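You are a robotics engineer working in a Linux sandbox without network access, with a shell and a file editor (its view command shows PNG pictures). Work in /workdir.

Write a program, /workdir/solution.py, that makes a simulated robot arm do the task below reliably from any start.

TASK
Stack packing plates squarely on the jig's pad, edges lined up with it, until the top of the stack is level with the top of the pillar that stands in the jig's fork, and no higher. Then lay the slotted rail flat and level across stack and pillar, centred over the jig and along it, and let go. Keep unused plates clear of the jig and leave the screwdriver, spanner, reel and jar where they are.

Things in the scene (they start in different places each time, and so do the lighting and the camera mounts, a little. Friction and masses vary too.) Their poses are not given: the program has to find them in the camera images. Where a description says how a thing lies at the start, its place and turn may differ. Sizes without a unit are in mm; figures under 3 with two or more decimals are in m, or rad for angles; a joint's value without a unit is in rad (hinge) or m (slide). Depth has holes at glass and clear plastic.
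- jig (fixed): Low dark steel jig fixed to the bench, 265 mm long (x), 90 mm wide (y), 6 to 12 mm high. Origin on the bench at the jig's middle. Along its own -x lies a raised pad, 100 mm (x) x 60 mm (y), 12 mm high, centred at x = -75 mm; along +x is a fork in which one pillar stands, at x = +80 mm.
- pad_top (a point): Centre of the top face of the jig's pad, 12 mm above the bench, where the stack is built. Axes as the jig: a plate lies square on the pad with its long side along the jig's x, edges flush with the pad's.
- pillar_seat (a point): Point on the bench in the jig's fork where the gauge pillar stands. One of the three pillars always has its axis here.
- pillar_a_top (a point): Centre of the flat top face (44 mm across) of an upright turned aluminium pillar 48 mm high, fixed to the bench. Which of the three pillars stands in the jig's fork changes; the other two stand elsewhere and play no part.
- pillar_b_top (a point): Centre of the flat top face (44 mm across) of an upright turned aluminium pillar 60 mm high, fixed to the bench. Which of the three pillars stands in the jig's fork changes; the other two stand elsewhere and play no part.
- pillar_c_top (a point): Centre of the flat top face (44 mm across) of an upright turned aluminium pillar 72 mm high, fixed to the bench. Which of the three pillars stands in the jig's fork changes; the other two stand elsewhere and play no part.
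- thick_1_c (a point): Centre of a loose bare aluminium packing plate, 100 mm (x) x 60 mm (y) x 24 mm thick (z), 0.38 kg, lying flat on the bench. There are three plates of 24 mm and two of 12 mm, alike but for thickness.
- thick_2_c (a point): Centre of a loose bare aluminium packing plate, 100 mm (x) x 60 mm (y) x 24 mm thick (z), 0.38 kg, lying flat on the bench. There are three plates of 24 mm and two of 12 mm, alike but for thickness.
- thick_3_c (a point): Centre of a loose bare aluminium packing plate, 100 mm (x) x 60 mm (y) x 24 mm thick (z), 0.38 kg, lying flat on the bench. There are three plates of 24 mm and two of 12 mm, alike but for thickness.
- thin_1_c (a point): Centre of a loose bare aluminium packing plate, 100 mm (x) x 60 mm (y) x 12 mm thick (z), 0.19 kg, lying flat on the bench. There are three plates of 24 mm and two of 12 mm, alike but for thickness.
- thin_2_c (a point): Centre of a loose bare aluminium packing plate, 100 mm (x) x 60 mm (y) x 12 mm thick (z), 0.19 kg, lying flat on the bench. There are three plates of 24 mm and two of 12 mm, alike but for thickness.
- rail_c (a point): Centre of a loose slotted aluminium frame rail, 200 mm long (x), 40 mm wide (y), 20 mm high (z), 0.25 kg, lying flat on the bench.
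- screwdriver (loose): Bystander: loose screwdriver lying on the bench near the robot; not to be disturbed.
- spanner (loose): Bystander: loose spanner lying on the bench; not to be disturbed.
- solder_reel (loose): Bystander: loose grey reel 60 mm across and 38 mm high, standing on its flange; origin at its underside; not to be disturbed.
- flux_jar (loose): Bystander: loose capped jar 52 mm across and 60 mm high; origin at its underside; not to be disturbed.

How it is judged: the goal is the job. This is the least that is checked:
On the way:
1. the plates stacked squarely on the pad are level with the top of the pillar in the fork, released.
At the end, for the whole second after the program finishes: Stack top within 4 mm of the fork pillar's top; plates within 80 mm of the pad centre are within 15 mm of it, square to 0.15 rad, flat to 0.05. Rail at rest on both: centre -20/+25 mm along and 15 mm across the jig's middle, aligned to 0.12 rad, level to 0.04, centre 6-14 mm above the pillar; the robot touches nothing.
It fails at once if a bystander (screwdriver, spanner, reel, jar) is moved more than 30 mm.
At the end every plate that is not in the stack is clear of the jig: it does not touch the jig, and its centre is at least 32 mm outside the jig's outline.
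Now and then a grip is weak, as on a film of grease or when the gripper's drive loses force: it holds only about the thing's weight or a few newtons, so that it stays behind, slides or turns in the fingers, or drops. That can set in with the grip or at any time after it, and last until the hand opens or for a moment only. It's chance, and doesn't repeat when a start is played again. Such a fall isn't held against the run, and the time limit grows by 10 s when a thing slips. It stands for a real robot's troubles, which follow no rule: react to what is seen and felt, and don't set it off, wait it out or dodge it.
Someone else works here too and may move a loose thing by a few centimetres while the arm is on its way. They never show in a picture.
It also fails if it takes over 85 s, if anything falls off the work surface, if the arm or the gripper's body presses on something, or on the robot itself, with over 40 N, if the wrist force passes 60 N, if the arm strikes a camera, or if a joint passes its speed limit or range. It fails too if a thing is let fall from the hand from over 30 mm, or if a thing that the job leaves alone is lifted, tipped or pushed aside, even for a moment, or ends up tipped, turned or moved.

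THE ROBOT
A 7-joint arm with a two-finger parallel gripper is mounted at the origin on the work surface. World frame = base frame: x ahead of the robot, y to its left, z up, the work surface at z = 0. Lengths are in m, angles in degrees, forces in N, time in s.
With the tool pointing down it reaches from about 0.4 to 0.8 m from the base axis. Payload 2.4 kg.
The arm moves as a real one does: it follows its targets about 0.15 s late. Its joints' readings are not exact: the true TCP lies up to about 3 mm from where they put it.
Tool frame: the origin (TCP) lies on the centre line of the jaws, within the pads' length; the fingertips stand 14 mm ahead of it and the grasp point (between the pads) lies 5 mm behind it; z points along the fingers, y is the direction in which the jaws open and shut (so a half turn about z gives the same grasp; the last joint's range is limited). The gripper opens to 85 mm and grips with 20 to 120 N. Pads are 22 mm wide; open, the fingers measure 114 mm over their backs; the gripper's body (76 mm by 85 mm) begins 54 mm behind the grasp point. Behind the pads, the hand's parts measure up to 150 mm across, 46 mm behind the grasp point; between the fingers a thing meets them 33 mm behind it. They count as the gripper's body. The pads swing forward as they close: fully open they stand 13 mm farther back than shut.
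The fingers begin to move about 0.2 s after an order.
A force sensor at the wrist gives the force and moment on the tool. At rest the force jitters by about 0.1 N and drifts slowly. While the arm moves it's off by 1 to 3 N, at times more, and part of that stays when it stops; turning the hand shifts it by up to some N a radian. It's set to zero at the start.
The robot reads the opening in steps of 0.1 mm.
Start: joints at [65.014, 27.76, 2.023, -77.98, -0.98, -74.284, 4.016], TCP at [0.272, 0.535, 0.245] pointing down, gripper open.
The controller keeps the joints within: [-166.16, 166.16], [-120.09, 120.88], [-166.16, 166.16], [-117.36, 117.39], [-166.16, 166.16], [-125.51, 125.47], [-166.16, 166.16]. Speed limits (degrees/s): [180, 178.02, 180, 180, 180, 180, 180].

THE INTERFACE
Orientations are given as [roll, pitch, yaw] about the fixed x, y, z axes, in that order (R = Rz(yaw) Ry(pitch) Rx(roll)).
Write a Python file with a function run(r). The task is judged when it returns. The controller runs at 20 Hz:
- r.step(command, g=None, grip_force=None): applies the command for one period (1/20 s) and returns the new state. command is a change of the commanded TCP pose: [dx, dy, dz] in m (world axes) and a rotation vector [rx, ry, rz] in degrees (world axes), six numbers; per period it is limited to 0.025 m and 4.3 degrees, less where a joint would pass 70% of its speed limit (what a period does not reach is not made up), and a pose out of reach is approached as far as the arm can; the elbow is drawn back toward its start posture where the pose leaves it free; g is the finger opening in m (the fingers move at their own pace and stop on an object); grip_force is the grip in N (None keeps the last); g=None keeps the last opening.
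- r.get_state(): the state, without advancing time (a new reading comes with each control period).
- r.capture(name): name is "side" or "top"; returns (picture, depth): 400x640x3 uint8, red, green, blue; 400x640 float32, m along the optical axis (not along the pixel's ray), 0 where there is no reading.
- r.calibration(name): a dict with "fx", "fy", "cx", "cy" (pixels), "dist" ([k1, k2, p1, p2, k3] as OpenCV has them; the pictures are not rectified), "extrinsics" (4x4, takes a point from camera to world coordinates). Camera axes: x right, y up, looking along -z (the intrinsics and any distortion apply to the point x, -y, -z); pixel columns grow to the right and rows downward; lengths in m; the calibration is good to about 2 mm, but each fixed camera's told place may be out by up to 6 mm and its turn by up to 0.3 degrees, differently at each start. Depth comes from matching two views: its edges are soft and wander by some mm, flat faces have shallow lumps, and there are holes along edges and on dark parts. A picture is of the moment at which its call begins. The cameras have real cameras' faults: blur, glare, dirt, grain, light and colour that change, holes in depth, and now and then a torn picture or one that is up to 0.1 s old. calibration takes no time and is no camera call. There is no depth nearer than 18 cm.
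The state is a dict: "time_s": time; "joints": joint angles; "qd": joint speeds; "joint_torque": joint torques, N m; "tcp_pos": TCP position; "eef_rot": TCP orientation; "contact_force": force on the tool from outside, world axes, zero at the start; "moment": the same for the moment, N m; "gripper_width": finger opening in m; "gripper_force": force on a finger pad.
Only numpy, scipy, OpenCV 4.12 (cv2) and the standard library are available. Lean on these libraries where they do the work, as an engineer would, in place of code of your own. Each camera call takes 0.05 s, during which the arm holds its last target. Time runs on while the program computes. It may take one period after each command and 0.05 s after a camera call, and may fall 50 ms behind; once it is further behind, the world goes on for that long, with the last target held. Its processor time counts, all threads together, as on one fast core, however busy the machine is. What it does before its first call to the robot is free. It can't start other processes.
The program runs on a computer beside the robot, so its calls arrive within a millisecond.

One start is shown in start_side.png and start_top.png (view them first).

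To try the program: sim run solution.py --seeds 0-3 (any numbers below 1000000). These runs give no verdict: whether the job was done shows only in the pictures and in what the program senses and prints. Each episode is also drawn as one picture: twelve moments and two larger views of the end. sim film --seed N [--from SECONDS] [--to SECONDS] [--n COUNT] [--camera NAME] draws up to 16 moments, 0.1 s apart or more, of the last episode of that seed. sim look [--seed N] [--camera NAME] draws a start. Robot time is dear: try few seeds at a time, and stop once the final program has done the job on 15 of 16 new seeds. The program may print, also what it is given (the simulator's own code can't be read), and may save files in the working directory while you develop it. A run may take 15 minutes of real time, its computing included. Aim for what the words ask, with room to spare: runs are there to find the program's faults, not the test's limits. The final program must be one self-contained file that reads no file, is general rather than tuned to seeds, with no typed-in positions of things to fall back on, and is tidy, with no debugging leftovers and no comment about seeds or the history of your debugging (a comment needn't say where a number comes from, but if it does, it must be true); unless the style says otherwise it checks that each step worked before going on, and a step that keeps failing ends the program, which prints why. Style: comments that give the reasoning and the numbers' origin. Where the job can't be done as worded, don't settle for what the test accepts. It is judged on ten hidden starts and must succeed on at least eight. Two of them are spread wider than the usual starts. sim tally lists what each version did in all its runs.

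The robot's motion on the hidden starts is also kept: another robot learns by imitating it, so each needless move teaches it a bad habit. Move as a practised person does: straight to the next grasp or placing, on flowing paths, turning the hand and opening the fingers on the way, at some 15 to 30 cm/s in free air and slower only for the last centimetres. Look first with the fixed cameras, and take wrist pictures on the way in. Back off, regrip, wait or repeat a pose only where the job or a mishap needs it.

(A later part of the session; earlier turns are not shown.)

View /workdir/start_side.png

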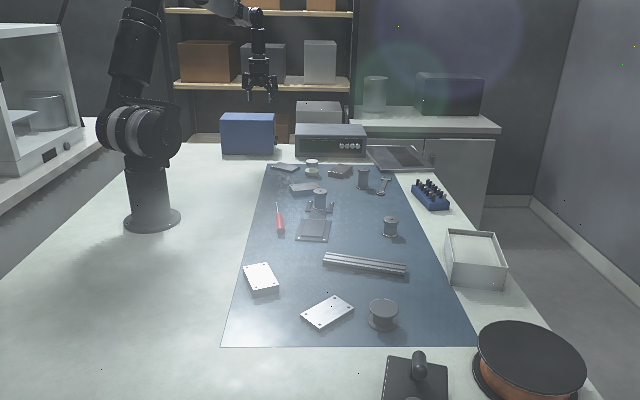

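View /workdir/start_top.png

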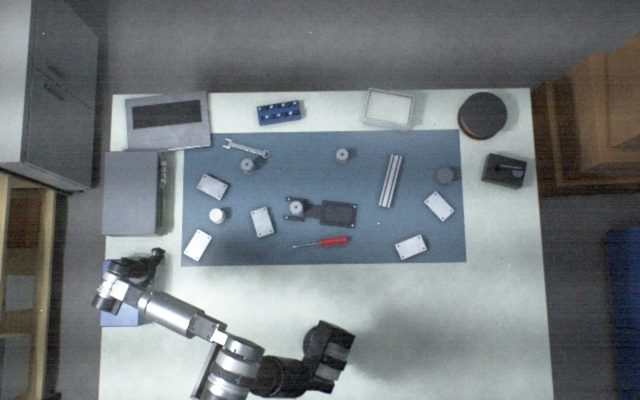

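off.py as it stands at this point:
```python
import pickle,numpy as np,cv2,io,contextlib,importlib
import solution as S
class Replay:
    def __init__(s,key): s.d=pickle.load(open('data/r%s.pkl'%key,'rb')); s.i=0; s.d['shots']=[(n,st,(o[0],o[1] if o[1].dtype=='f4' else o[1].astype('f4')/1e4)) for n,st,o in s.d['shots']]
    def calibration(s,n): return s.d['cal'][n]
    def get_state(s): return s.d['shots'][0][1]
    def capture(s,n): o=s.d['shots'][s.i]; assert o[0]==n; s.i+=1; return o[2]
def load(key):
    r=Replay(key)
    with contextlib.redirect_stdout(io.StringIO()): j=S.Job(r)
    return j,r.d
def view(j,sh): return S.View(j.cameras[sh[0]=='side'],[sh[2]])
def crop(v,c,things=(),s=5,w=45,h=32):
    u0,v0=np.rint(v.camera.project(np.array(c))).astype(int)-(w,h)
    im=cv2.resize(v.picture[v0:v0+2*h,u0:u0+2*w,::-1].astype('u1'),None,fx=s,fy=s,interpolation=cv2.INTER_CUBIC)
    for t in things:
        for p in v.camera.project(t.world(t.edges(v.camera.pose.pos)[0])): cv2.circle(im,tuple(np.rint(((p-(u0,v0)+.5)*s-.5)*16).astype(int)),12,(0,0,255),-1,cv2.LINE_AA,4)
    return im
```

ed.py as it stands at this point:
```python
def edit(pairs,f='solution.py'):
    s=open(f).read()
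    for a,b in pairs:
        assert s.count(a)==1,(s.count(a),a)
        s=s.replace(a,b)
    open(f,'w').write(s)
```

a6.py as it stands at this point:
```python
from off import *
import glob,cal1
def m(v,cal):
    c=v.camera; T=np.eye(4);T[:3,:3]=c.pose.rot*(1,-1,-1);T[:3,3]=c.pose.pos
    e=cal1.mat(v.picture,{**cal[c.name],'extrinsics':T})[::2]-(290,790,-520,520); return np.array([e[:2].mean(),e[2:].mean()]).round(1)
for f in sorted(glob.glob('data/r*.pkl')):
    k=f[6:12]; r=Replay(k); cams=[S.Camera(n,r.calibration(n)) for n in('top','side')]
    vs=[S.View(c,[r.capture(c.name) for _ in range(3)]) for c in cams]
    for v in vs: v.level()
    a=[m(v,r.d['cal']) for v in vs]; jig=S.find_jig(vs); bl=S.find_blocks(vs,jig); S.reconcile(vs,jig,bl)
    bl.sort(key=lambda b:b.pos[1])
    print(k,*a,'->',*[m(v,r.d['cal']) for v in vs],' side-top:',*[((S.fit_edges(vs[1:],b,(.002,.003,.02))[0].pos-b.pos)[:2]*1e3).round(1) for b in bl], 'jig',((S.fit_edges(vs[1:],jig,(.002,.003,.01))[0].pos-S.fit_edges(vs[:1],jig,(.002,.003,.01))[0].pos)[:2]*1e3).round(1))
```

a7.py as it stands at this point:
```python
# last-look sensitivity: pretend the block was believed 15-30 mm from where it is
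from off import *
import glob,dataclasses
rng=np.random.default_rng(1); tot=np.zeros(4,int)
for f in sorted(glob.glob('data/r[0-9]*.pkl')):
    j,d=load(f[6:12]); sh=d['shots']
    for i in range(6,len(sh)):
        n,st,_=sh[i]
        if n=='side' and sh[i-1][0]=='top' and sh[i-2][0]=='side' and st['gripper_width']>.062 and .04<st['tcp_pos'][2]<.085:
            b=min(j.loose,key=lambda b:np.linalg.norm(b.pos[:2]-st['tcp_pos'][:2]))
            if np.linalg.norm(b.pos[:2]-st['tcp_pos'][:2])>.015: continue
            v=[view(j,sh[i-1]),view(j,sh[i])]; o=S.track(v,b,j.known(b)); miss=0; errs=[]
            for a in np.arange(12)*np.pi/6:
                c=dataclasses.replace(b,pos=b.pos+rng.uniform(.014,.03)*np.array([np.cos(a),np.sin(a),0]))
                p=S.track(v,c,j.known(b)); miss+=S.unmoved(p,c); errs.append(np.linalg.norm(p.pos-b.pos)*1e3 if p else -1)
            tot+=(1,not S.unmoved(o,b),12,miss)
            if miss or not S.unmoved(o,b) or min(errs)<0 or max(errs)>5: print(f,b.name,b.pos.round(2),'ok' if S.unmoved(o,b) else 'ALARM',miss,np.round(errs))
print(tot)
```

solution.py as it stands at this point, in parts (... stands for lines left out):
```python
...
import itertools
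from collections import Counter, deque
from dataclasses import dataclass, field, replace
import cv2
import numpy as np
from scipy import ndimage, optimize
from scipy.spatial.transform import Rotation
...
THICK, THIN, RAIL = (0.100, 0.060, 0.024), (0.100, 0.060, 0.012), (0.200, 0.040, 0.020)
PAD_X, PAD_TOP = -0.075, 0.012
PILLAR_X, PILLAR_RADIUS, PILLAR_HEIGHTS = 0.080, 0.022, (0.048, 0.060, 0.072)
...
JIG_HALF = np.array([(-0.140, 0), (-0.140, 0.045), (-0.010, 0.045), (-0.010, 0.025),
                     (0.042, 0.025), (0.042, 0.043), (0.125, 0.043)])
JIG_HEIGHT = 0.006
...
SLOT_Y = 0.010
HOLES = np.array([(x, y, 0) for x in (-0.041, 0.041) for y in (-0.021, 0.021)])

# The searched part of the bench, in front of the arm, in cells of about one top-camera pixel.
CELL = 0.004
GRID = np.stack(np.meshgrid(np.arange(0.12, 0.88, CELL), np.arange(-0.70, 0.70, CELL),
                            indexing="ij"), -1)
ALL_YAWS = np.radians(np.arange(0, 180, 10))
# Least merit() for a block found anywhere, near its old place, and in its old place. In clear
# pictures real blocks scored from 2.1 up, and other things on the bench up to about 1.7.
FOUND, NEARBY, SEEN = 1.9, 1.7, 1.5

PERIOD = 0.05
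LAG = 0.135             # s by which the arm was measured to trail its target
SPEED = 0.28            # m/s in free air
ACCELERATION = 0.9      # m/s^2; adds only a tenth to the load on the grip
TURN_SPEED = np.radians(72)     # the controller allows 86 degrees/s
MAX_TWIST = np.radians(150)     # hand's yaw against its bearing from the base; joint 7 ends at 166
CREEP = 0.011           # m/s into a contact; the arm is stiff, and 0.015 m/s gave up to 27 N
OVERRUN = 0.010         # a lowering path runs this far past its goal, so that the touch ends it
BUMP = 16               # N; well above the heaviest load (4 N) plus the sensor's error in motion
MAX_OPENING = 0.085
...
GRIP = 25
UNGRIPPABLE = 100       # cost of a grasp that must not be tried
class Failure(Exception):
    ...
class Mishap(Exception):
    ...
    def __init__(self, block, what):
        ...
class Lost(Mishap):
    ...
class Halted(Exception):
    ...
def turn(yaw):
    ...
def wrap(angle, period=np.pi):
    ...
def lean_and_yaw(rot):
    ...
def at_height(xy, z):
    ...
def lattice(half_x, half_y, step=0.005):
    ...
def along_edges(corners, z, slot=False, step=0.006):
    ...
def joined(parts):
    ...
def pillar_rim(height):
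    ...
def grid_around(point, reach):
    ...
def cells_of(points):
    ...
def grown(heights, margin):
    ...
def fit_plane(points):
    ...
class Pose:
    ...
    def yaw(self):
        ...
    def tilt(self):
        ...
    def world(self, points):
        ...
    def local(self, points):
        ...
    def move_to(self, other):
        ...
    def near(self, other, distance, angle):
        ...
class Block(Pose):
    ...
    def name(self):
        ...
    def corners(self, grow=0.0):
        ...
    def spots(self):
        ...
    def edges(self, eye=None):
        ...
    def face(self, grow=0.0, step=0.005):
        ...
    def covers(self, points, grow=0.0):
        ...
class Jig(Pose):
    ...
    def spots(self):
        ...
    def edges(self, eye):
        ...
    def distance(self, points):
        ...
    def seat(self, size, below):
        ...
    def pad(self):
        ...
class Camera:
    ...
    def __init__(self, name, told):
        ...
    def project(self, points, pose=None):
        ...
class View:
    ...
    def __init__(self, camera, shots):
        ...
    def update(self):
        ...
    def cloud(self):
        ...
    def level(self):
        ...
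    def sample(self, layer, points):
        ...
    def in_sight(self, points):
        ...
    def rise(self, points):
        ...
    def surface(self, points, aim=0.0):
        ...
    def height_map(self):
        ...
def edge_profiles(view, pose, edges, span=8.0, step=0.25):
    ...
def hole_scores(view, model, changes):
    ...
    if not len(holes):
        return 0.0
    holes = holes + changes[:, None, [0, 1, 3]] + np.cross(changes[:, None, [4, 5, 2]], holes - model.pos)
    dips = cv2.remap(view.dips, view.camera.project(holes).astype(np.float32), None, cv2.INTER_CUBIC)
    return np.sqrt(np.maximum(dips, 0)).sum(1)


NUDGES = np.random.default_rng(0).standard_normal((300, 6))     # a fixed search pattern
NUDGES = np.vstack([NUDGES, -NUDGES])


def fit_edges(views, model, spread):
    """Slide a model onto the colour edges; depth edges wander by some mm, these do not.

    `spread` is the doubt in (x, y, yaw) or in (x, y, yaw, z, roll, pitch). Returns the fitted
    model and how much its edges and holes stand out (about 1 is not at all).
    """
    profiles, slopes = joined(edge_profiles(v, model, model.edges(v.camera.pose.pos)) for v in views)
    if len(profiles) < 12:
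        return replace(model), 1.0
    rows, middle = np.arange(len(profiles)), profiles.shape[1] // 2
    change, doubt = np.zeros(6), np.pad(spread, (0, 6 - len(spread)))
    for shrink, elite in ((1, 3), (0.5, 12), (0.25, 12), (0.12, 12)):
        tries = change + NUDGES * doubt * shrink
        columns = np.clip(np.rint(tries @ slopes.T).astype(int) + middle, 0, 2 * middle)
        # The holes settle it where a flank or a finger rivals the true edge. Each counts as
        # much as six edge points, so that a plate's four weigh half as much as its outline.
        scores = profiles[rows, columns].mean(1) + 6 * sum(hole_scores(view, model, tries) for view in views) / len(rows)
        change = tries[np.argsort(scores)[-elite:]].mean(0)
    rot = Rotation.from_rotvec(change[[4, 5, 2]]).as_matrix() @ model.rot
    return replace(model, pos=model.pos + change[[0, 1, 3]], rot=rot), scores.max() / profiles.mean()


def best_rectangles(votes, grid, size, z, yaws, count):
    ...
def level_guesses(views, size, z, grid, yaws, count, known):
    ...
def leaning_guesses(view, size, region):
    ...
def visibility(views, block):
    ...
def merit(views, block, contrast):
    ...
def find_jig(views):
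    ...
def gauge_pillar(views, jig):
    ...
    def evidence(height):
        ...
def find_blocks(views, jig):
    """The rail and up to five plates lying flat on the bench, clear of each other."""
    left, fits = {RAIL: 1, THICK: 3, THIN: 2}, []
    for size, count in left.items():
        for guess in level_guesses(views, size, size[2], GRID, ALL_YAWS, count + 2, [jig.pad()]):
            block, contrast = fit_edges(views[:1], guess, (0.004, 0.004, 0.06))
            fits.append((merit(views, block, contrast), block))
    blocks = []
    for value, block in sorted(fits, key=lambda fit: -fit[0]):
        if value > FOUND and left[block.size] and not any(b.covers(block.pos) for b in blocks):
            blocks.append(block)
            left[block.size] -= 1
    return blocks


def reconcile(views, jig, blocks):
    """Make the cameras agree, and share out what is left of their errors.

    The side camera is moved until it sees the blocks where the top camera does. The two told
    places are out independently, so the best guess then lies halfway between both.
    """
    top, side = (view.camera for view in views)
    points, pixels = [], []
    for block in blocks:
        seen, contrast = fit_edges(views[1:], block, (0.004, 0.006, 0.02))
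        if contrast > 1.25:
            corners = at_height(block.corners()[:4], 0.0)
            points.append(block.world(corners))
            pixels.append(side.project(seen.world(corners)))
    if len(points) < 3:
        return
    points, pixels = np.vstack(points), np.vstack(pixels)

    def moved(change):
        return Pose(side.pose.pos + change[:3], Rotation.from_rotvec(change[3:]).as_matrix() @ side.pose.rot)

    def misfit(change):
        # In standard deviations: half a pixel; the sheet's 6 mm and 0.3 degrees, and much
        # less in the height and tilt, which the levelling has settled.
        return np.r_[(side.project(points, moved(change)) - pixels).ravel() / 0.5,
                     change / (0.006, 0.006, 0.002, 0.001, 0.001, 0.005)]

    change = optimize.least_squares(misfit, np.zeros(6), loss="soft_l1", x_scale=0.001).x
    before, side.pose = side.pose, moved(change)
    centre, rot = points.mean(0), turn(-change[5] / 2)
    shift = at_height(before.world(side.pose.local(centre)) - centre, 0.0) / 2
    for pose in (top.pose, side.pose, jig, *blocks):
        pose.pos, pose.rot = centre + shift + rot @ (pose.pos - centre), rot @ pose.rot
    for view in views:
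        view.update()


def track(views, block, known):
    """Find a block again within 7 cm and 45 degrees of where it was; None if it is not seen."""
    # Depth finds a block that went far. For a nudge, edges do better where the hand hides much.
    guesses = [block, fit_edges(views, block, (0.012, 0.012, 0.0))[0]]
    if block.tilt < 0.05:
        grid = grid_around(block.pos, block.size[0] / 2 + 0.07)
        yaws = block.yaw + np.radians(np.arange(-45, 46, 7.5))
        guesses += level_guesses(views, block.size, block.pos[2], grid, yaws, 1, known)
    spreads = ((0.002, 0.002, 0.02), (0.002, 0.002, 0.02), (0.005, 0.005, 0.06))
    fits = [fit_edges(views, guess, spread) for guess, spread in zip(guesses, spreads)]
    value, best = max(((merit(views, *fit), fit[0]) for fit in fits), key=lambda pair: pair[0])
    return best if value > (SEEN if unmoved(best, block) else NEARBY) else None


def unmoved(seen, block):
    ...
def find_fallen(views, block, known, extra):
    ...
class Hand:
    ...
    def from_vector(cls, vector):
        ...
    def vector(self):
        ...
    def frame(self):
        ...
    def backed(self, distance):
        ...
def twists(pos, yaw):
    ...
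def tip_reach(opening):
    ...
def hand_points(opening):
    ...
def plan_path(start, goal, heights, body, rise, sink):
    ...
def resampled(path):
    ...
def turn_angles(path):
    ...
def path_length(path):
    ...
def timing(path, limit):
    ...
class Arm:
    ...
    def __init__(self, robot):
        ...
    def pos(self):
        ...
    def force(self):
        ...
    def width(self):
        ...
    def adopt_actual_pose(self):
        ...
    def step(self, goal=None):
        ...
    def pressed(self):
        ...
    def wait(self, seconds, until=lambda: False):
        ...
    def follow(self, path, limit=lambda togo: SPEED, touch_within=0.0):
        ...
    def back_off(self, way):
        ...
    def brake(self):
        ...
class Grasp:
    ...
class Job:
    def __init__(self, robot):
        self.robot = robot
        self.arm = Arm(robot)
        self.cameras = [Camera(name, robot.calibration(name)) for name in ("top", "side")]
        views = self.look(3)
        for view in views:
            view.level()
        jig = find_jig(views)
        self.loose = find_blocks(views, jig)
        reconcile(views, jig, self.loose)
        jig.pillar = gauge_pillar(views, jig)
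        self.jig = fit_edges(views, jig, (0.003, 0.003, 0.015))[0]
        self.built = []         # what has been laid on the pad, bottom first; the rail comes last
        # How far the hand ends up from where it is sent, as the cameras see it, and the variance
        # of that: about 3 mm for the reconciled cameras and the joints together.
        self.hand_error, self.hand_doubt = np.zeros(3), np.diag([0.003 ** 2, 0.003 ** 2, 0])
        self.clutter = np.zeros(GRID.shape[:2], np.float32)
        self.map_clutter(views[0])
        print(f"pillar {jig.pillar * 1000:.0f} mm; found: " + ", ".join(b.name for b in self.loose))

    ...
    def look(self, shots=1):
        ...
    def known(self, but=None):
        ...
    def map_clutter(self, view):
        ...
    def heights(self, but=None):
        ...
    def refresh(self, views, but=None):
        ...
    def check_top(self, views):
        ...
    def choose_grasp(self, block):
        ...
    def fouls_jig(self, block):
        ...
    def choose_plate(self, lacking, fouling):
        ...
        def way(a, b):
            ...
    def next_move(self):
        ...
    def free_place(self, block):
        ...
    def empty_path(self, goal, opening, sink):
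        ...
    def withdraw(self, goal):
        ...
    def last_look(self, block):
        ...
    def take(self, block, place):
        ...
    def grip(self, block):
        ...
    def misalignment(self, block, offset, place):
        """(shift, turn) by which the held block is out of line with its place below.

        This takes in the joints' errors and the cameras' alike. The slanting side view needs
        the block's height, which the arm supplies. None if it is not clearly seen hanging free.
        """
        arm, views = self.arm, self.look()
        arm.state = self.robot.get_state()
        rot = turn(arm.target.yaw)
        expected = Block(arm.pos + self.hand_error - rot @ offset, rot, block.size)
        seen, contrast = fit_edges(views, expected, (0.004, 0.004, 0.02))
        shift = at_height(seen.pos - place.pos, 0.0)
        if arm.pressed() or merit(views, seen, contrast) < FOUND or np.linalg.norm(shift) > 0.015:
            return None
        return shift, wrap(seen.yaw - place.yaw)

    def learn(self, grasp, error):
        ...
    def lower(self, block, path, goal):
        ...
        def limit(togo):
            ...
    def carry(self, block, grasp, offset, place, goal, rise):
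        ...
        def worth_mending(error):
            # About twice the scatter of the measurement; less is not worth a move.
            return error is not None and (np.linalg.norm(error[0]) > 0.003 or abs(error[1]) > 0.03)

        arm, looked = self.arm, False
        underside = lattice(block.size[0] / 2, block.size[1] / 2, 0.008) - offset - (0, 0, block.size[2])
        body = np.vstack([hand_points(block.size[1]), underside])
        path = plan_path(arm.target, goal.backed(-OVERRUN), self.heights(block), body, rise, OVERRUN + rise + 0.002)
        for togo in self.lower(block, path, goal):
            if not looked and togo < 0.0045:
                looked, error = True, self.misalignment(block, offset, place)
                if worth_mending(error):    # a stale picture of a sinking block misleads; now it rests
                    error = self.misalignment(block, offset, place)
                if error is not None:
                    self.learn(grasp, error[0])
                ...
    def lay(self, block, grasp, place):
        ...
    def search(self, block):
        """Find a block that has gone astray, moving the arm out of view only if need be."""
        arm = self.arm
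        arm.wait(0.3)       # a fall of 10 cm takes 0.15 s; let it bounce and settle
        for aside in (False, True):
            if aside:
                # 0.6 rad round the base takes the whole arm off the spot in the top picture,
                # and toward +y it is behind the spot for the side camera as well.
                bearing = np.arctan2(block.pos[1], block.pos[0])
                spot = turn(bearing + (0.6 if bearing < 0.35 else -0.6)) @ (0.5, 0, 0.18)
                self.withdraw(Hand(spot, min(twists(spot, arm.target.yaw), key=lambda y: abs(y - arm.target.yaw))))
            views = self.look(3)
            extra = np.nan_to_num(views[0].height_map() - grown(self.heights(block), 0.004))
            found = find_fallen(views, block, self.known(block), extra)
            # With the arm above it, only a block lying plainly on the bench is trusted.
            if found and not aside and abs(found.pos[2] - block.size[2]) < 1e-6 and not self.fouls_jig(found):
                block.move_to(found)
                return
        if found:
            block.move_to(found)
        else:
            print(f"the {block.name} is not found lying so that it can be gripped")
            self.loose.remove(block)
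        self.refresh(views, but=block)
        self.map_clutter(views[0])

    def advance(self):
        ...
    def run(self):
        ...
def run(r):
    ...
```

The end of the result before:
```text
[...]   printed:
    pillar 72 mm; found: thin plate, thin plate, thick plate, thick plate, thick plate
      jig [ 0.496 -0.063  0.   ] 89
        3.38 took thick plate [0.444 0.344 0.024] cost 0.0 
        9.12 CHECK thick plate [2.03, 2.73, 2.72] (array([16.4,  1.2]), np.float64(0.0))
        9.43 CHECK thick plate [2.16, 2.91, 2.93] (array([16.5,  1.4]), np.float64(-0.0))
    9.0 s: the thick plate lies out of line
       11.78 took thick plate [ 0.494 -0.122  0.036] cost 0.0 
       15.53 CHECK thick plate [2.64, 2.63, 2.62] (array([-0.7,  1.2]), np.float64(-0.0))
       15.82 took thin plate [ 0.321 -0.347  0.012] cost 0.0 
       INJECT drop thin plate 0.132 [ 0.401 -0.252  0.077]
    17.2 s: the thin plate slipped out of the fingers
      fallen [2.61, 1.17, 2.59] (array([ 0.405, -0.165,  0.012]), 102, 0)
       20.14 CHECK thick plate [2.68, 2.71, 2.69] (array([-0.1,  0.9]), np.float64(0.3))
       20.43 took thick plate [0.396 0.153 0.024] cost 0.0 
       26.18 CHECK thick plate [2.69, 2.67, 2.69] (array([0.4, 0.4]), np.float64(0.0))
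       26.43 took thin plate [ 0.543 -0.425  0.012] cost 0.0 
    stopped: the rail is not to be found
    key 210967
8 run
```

```bash
cd /workdir; cat > a11.py <<'E'
from off import *
j,d=load('210967'); vs=[S.View(c,[s[2] for s in d['shots'][3*i:3*i+3]]) for i,c in enumerate(j.cameras)]
for g in S.level_guesses(vs,S.RAIL,.02,S.GRID,S.ALL_YAWS,3,[j.jig.pad()]):
    for v in (vs[:1],vs):
        b,c=S.fit_edges(v,g,(.004,.004,.06)); print(g.pos,round(g.yaw,2),b.pos.round(3),round(b.yaw,2),c,S.merit(vs,b,c),[S.merit([x],b,0) for x in vs])
b=min(j.loose,key=lambda b:np.linalg.norm(b.pos[:2]-(.444,.344)))
v=[view(j,s) for s in d['shots'][6:8]]; print([s[1]['time_s'] for s in d['shots']][:12],d['shots'][6][1]['tcp_pos'])
m0=S.merit
def mm(vv,b_,c): o=m0(vv,b_,c); print(((b_.pos-b.pos)*1e3).round(1),c,o); return o
S.merit=mm; S.track(v,b,j.known(b))
def zc(v): return cv2.applyColorMap(np.clip((np.nan_to_num(v.z)+.01)/.06*255,0,255).astype('u1'),cv2.COLORMAP_TURBO)
R=lambda x:cv2.resize(x[100:380,150:500],None,fx=2.5,fy=2.5)
r=np.hstack([crop(x,b.pos,[b],s=7,w=31,h=22) for x in vs+v])
o=np.vstack([np.hstack([R(x.picture[...,::-1].astype('u1')) for x in vs]),np.hstack([R(zc(x)) for x in vs])])
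cv2.imwrite('pics/a.png',np.vstack([o[:,:r.shape[1]],r]))
E
python3 a11.py
```

View /workdir/pics/a.png

```text
[ 0.624 -0.248  0.02 ] 1.75 [ 0.627 -0.248  0.02 ] 1.81 2.4869576 2.471900097127376 [np.float64(1.423625477675038), np.float64(1.8622029768107324)]
[ 0.624 -0.248  0.02 ] 1.75 [ 0.626 -0.248  0.02 ] 1.81 2.5554526 2.5095988992890144 [np.float64(1.435641107483146), np.float64(1.8799215945448944)]
[0.488 0.592 0.02 ] 0.0 [0.492 0.601 0.02 ] 0.02 2.210616 1.080754127932605 [np.float64(0.36908049607494225), np.float64(0.048951194561221656)]
[0.488 0.592 0.02 ] 0.0 [0.496 0.604 0.02 ] 0.0 1.5039456 0.7095292908768552 [np.float64(0.4141255346126854), np.float64(-0.1779326486016582)]
[0.48  0.248 0.02 ] 2.27 [0.483 0.257 0.02 ] 2.34 1.2640812 1.1315458134052925 [np.float64(0.6560231434599753), np.float64(0.7643476767519461)]
[0.48  0.248 0.02 ] 2.27 [0.469 0.243 0.02 ] 2.29 1.2572865 1.0082686367228737 [np.float64(0.4824319380595336), np.float64(0.6959143029765456)]
[0.0583, 0.1083, 0.1583, 0.2083, 0.2583, 0.3083, 2.325, 2.375, 2.425, 2.475, 6.275, 6.325] [0.43672387 0.35133613 0.06215259]
[-3.5  0.4  0. ] 2.0773754 2.1092587712675215
[ 0.2 19.4  0. ] 2.327797 2.1744800955732986
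[-0.1 18.   0. ] 2.3765295 2.1923741025696972
```

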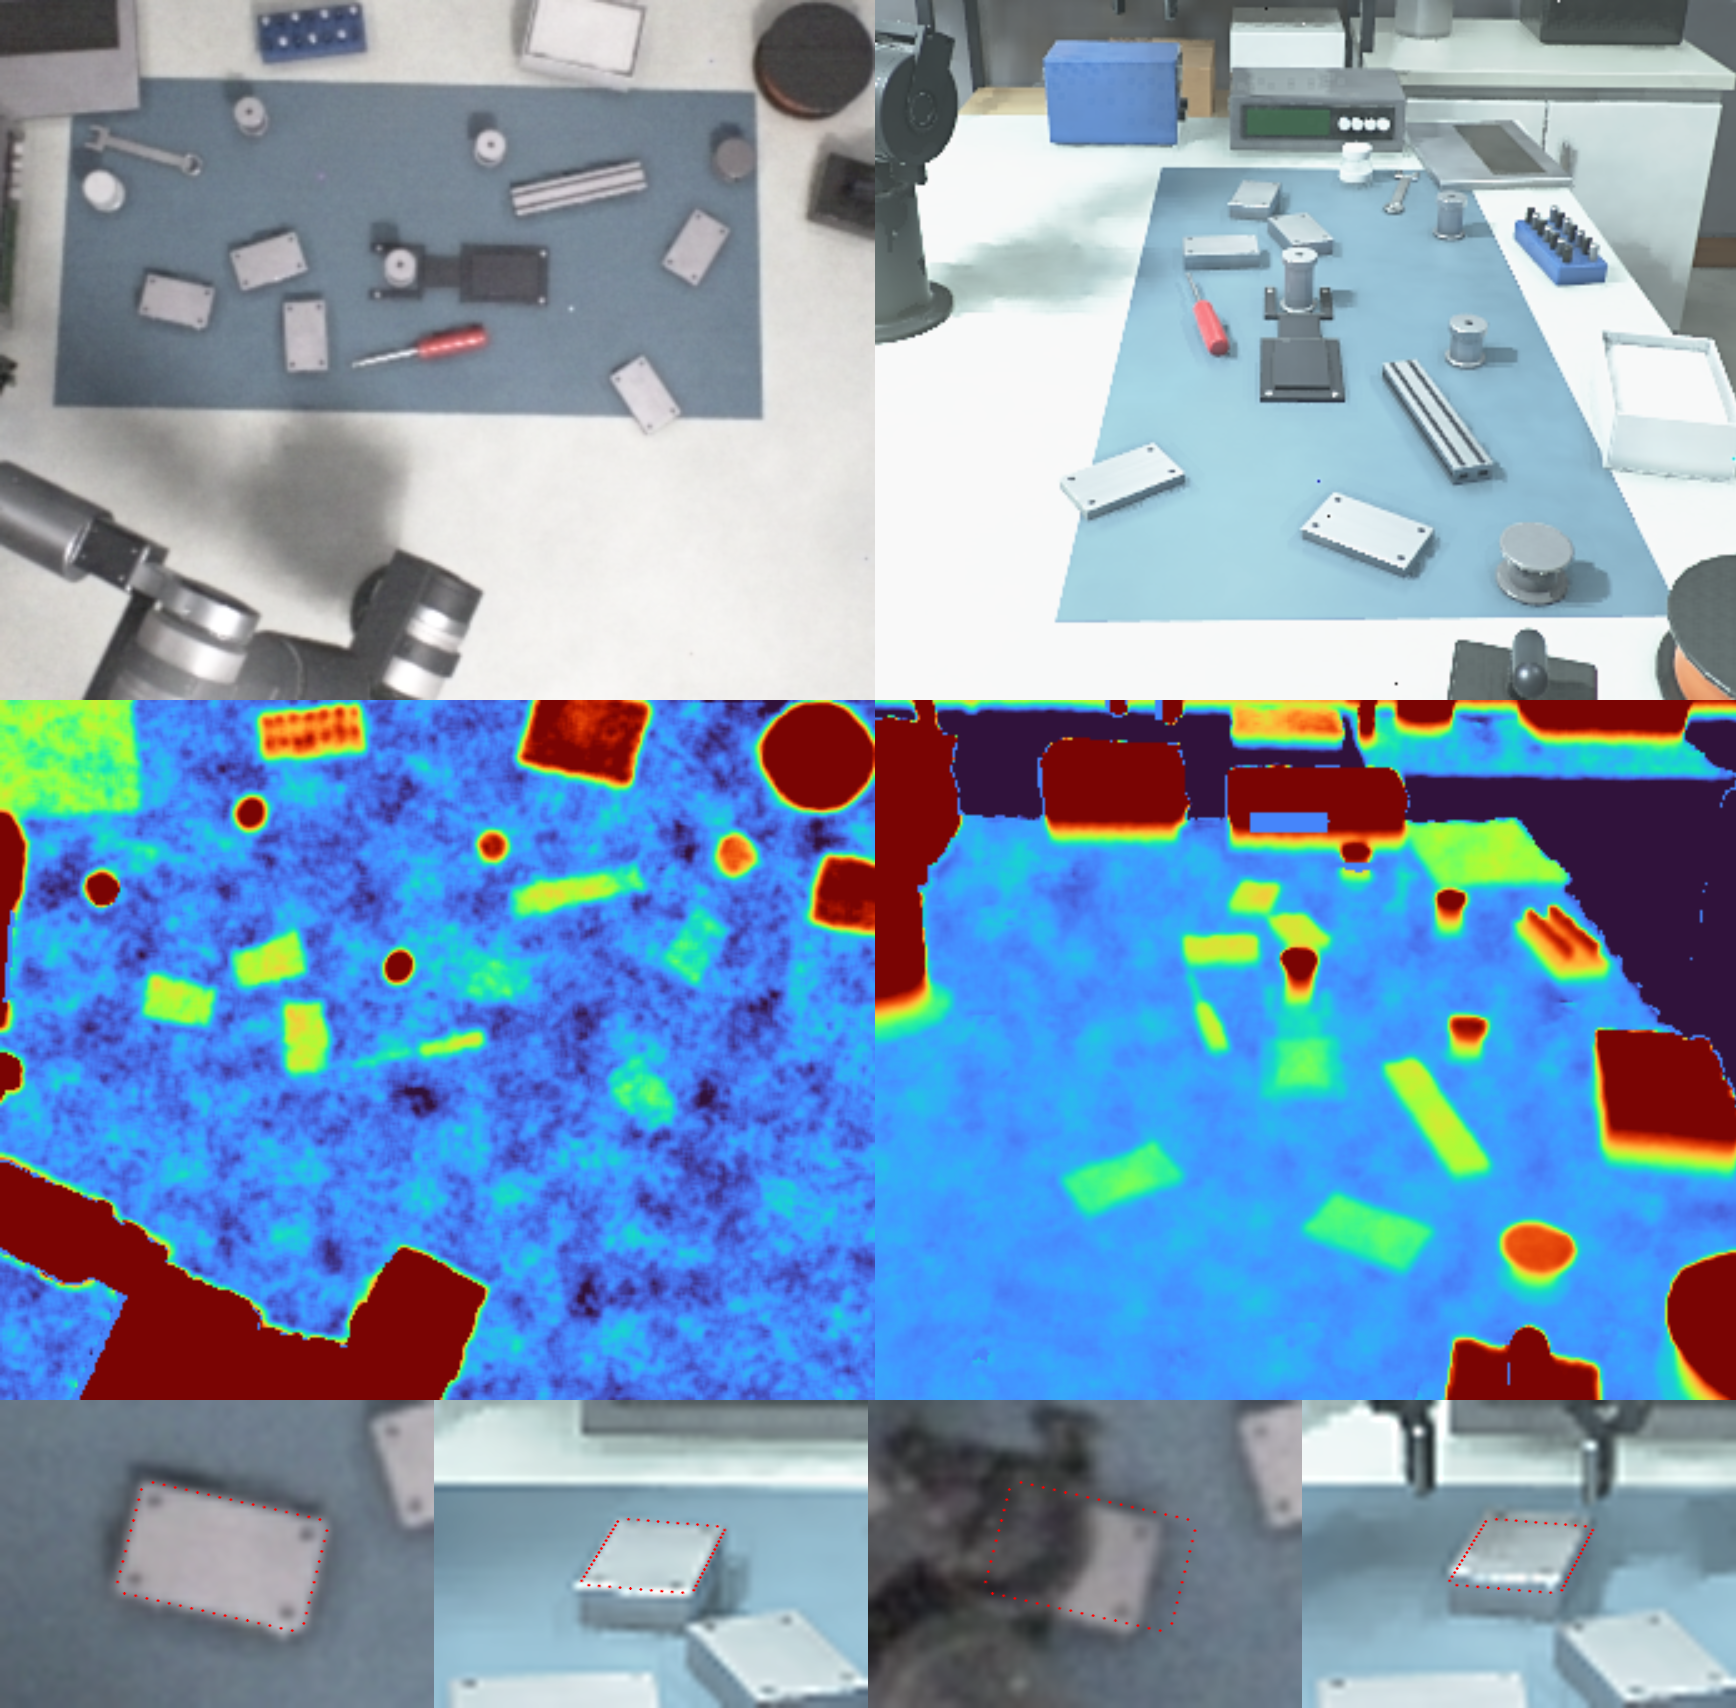

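```bash
cd /workdir; cat > e8.py <<'E'
from ed import edit
edit([
('''NUDGES = np.random.default_rng(0).standard_normal((300, 6))     # a fixed search pattern
NUDGES = np.vstack([NUDGES, -NUDGES])
''','''NUDGES = np.random.default_rng(0).standard_normal((600, 6))     # a fixed search pattern
'''),
('''    change, doubt = np.zeros(6), np.pad(spread, (0, 6 - len(spread)))
    for shrink, elite in ((1, 3), (0.5, 12), (0.25, 12), (0.12, 12)):
        tries = change + NUDGES * doubt * shrink
''','''    parents, doubt = np.zeros((1, 6)), np.pad(spread, (0, 6 - len(spread)))
    # Several rival fits are followed at first, as the best rough one may not be the best.
    for shrink, keep in ((1, 20), (0.4, 6), (0.25, 1), (0.12, 12)):
        tries = np.resize(parents, NUDGES.shape) + NUDGES * doubt * shrink
'''),
('''        change = tries[np.argsort(scores)[-elite:]].mean(0)
''','''        parents = tries[np.argsort(scores)[-keep:]]
    change = parents.mean(0)
'''),
('''            block, contrast = fit_edges(views[:1], guess, (0.004, 0.004, 0.06))
''','''            block, contrast = fit_edges(views[:1], guess, (0.005, 0.005, 0.06))
'''),
("ALL_YAWS = np.radians(np.arange(0, 180, 10))","ALL_YAWS = np.radians(np.arange(0, 180, 7.5))"),
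('''def track(views, block, known):''','''def track(views, block, known, least=SEEN):'''),
('''    return best if value > (SEEN if unmoved(best, block) else NEARBY) else None''','''    return best if value > (least if unmoved(best, block) else max(least, NEARBY)) else None'''),
('''        seen, contrast = fit_edges(views, expected, (0.004, 0.004, 0.02))
        shift = at_height(seen.pos - place.pos, 0.0)
        if arm.pressed() or merit(views, seen, contrast) < FOUND or np.linalg.norm(shift) > 0.015:
            return None
        return shift, wrap(seen.yaw - place.yaw)
''','''        seen = track(views, expected, [], least=FOUND)
        # Between the jaws it can only be far out lengthways, and not by more than 4 cm.
        if arm.pressed() or seen is None or (abs(expected.local(seen.pos)[:2]) > (0.04, 0.015)).any():
            return None
        return at_height(seen.pos - place.pos, 0.0), wrap(seen.yaw - place.yaw)
'''),
('''                if error is not None:
                    self.learn''','''                if error is not None and np.linalg.norm(error[0]) < 0.012:  # more is not the hand's
                    self.learn'''),
('''        views = self.look(3)
        for view in views:
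            view.level()
        jig = find_jig(views)
        self.loose = find_blocks(views, jig)
''','''        for _ in range(3):      # spoilt pictures may hide a block; fresh ones cost little
            views = self.look(3)
            for view in views:
                view.level()
            jig = find_jig(views)
            self.loose = find_blocks(views, jig)
            sizes = [block.size for block in self.loose]
            if RAIL in sizes and THIN in sizes and sizes.count(THICK) >= 2:     # enough for any pillar
                break
        if RAIL not in sizes:
            raise Failure("the rail is not to be seen")
'''),
])
s=open('solution.py').read()
a=s.index("def reconcile"); b=s.index("def track(")
s=s[:a]+'''def align_side_camera(view, blocks, levelled, spread):
    """Move the side camera from its levelled pose until it sees the blocks where they are said to be."""
    side, points, pixels = view.camera, [], []
    for block in blocks:
        seen, contrast = fit_edges([view], block, spread)
        if contrast > 1.5:
            corners = at_height(block.corners()[:4], 0.0)
            points.append(block.world(corners))
            pixels.append(side.project(seen.world(corners)))
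    if len(points) < 3:
        return
    points, pixels = np.vstack(points), np.vstack(pixels)

    def moved(change):
        return Pose(levelled.pos + change[:3], Rotation.from_rotvec(change[3:]).as_matrix() @ levelled.rot)

    def misfit(change):
        # In standard deviations: half a pixel; the sheet's 6 mm and 0.3 degrees, and much
        # less in the height and tilt, which the levelling has settled.
        return np.r_[(side.project(points, moved(change)) - pixels).ravel() / 0.5,
                     change / (0.006, 0.006, 0.002, 0.001, 0.001, 0.005)]

    side.pose = moved(optimize.least_squares(misfit, np.zeros(6), loss="soft_l1", x_scale=0.001).x)
    view.update()


def reconcile(views, jig, blocks):
    """Make the cameras agree, and share out what is left of their errors.

    First the side camera is made to agree with the top one. The two told places are out
    independently, so the best guess then lies halfway between both.
    """
    top, side = (view.camera for view in views)
    levelled = side.pose
    for spread in ((0.006, 0.009, 0.01), (0.002, 0.004, 0.01)):     # the second round mends misfits
        align_side_camera(views[1], blocks, levelled, spread)
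    centre = np.mean([block.pos for block in blocks], 0)
    shift = at_height(levelled.world(side.pose.local(centre)) - centre, 0.0) / 2
    rot = turn((levelled.yaw - side.pose.yaw) / 2)
    for pose in (top.pose, side.pose, jig, *blocks):
        pose.pos, pose.rot = centre + shift + rot @ (pose.pos - centre), rot @ pose.rot
    for view in views:
        view.update()


'''+s[b:]
open('solution.py','w').write(s)
E
python3 e8.py; python3 a6.py | sed 's/jig.*//; s/  */ /g'; python3 a11.py | tail -3; python3 a7.py
```

```text
203724 [-3. -5.7] [-1.9 -2.9] -> [-2.3 -3.7] [-2.5 -2.7] side-top: [-0.2 0.2] [-0. 0.4] [ 0.3 -0.4] [-0.2 -2.7] [-0.8 1.2] [ 1.6 -1.2] 
206184 [-5.5 0.9] [-0.8 -3.2] -> [-2.9 -1. ] [-3.3 0.7] side-top: [-0.4 0. ] [ 1.2 -0.1] [0. 0.8] [-0.8 -1.1] [-0.2 3.2] [-0.2 -4.2] 
206641 [ 0.1 -1.3] [-0.4 2.8] -> [-0.1 -1.7] [-0.3 -0.1] side-top: [-0.8 0.3] [0.2 0. ] [ 0.5 -0.3] [-0.3 0.6] [0. 1.3] [ 0.1 -2. ] 
206777 [-3.4 -0.1] [1.7 3.8] -> [-0.8 0.3] [-0.9 2. ] side-top: [-0.3 1.1] [ 0.4 -0.3] [-0.4 0.4] [0.2 0.8] [-0.2 -0.6] [-0.7 -1.1] 
210132 [-5.8 -3. ] [-4.2 -6.6] -> [-4.9 -4.6] [-5. -3.8] side-top: [0.7 0.2] [-0.6 -1. ] [ 0.2 -0.8] [ 0.7 -0.8] [-0.1 1.4] [-0.8 0.5] 
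210157 [3.4 2.2] [-1.9 0.7] -> [0.8 1.2] [0.8 1.4] side-top: [-0.4 0.2] [ 0.7 -1.9] [ 0.4 -0.2] [-0.1 -1.2] [-1.6 2.5] [0.4 0.9] 
210967 [ 3.2 -1.4] [-7.6 -6.2] -> [-1.5 -1.2] [-2.5 -1.6] side-top: [-0.2 -0.4] [0.6 0.6] [ 0.8 -2.6] [-0.3 -1.3] [0.2 3.8] 
212765 [-6.7 -1.2] [ 0.3 -0. ] -> [-3.2 0.7] [-3.1 1.2] side-top: [0. 0.5] [0.5 0.9] [-0. -0.7] [-0.1 -1.3] [-0.2 1.2] [-1.2 -1. ] 
218810 [-3.7 0.9] [-9. -1.] -> [-6.3 2.1] [-6.1 0. ] side-top: [-0.1 0.3] [0.3 0.6] [-0.6 -1.9] [-0.4 -1.2] [-0.2 1.2] [-0. 1.4] 
221237 [-5.4 6.2] [-4.3 -0.5] -> [-4.8 3.4] [-4.9 3.1] side-top: [0.3 0.2] [-0.2 0.2] [-0.2 -1.3] [-0. 0.8] [-0.3 0.9] [-0.1 -1.3] 
221968 [-1.9 -4.7] [-6.8 -5.4] -> [-4. -4.3] [-4.5 -2.7] side-top: [ 0.4 -0. ] [-0. 0.8] [-0.1 -0.6] [-0.5 0.8] [ 0.2 -1.2] [ 0.1 -0.9] 
230377 [-3.8 6.5] [-4.8 -2.9] -> [-4.7 2.1] [-3.9 1.1] side-top: [-0.4 0.7] [-0.2 0.2] [ 1.3 -2.4] [-0.3 -3.6] [0.3 1.4] [-0.5 1.9] 
230933 [-4.8 3.7] [-1.2 1.2] -> [-2.7 2.3] [-3.1 3.6] side-top: [-0.2 0.2] [-0.1 -0.6] [ 0.4 -0.3] [ 0.1 -1.3] [-0.5 -1.2] [-0.2 3.8] 
231062 [-1.5 0.7] [-2.1 -4.2] -> [-2. -2.4] [-1.6 -1.8] side-top: [0.1 0.8] [-0.4 0.3] [ 0.8 -0.8] [ 0.3 -2.9] [0.6 0.2] [-2.6 -0.1] 
231596 [-0.6 0.6] [-2.2 -5.4] -> [-0.8 0.5] [-1.5 0.1] side-top: [-0.1 0.9] [0.1 0.1] [-0.2 -2.7] [-0.1 -1.4] [0.4 6.5] [-0.5 -1.6] 
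233509 [-1.5 2.7] [-1.3 -4.6] -> [-1.2 1.3] [-1.2 0.7] side-top: [-0.2 -0.2] [0. 0.8] [ 0.3 -0.4] [-0.1 2.5] [-0.1 -3.5] [-0.7 -2. ] 
235179 [ 0.1 -0.7] [ 1.7 -6.5] -> [ 0.8 -3.5] [ 0.9 -3.4] side-top: [-0.1 0.1] [ 0.2 -0.7] [-0.3 0.3] [-0.4 0.4] [-0.5 0.4] [ 0.6 -1.4] 
235751 [-8.1 -2.2] [-4.2 -2.7] -> [-5.5 -1.7] [-6.6 -1. ] side-top: [-0.1 0.3] [0.2 0.2] [ 0.6 -0.1] [-0.8 -2.3] [-0.1 0.7] [0.2 1.1] 
236029 [ 0.9 -3.8] [-0.5 0.5] -> [ 0.7 -0. ] [-0.1 0.6] side-top: [0.7 0. ] [ 0.2 -0.6] [-0.9 -0.3] [-1.9 -3.5] [0. 3.6] [0.8 3.2] 
237234 [-5.6 3.8] [-4.9 -3.6] -> [-4.8 2.6] [-5.3 2.9] side-top: [0.2 0.1] [ 0. -0.2] [-0.1 0.5] [-0.6 -0.7] [-1.1 -4.3] [0.7 2.4] 
Traceback (most recent call last):
  File "/workdir/a11.py", line 2, in <module>
    j,d=load('210967'); vs=[S.View(c,[s[2] for s in d['shots'][3*i:3*i+3]]) for i,c in enumerate(j.cameras)]
        ~~~~^^^^^^^^^^
  File "/workdir/off.py", line 10, in load
    with contextlib.redirect_stdout(io.StringIO()): j=S.Job(r)
                                                      ~~~~~^^^
  File "/workdir/solution.py", line 836, in __init__
    views = self.look(3)
  File "/workdir/solution.py", line 861, in look
    return [View(camera, [self.robot.capture(camera.name) for _ in range(shots)])
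                          ~~~~~~~~~~~~~~~~~~^^^^^^^^^^^^^
  File "/workdir/off.py", line 7, in capture
    def capture(s,n): o=s.d['shots'][s.i]; assert o[0]==n; s.i+=1; return o[2]
                                                  ^^^^^^^
AssertionError
Traceback (most recent call last):
  File "/workdir/a7.py", line 6, in <module>
    j,d=load(f[6:12]); sh=d['shots']
        ~~~~^^^^^^^^^
  File "/workdir/off.py", line 10, in load
    with contextlib.redirect_stdout(io.StringIO()): j=S.Job(r)
                                                      ~~~~~^^^
  File "/workdir/solution.py", line 836, in __init__
    views = self.look(3)
  File "/workdir/solution.py", line 861, in look
    return [View(camera, [self.robot.capture(camera.name) for _ in range(shots)])
                          ~~~~~~~~~~~~~~~~~~^^^^^^^^^^^^^
  File "/workdir/off.py", line 7, in capture
    def capture(s,n): o=s.d['shots'][s.i]; assert o[0]==n; s.i+=1; return o[2]
                                                  ^^^^^^^
AssertionError
```

```bash
cd /workdir; cat > a12.py <<'E'
from off import *
r=Replay('210967'); cams=[S.Camera(n,r.calibration(n)) for n in('top','side')]
vs=[S.View(c,[r.capture(c.name) for _ in range(3)]) for c in cams]
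for v in vs: v.level()
jig=S.find_jig(vs)
for g in S.level_guesses(vs,S.RAIL,.02,S.GRID,S.ALL_YAWS,1,[jig.pad()]):
    b,c=S.fit_edges(vs[:1],g,(.005,.005,.06)); print(g.pos,round(g.yaw,2),b.pos.round(3),round(b.yaw,2),c,S.merit(vs,b,c),[S.merit([x],b,0) for x in vs])
E
python3 a12.py
```

```text
[ 0.624 -0.252  0.02 ] 1.83 [ 0.631 -0.247  0.02 ] 1.81 2.4817424 1.8898108976994359 [np.float64(1.4239194048102946), np.float64(0.7012075089586332)]
```

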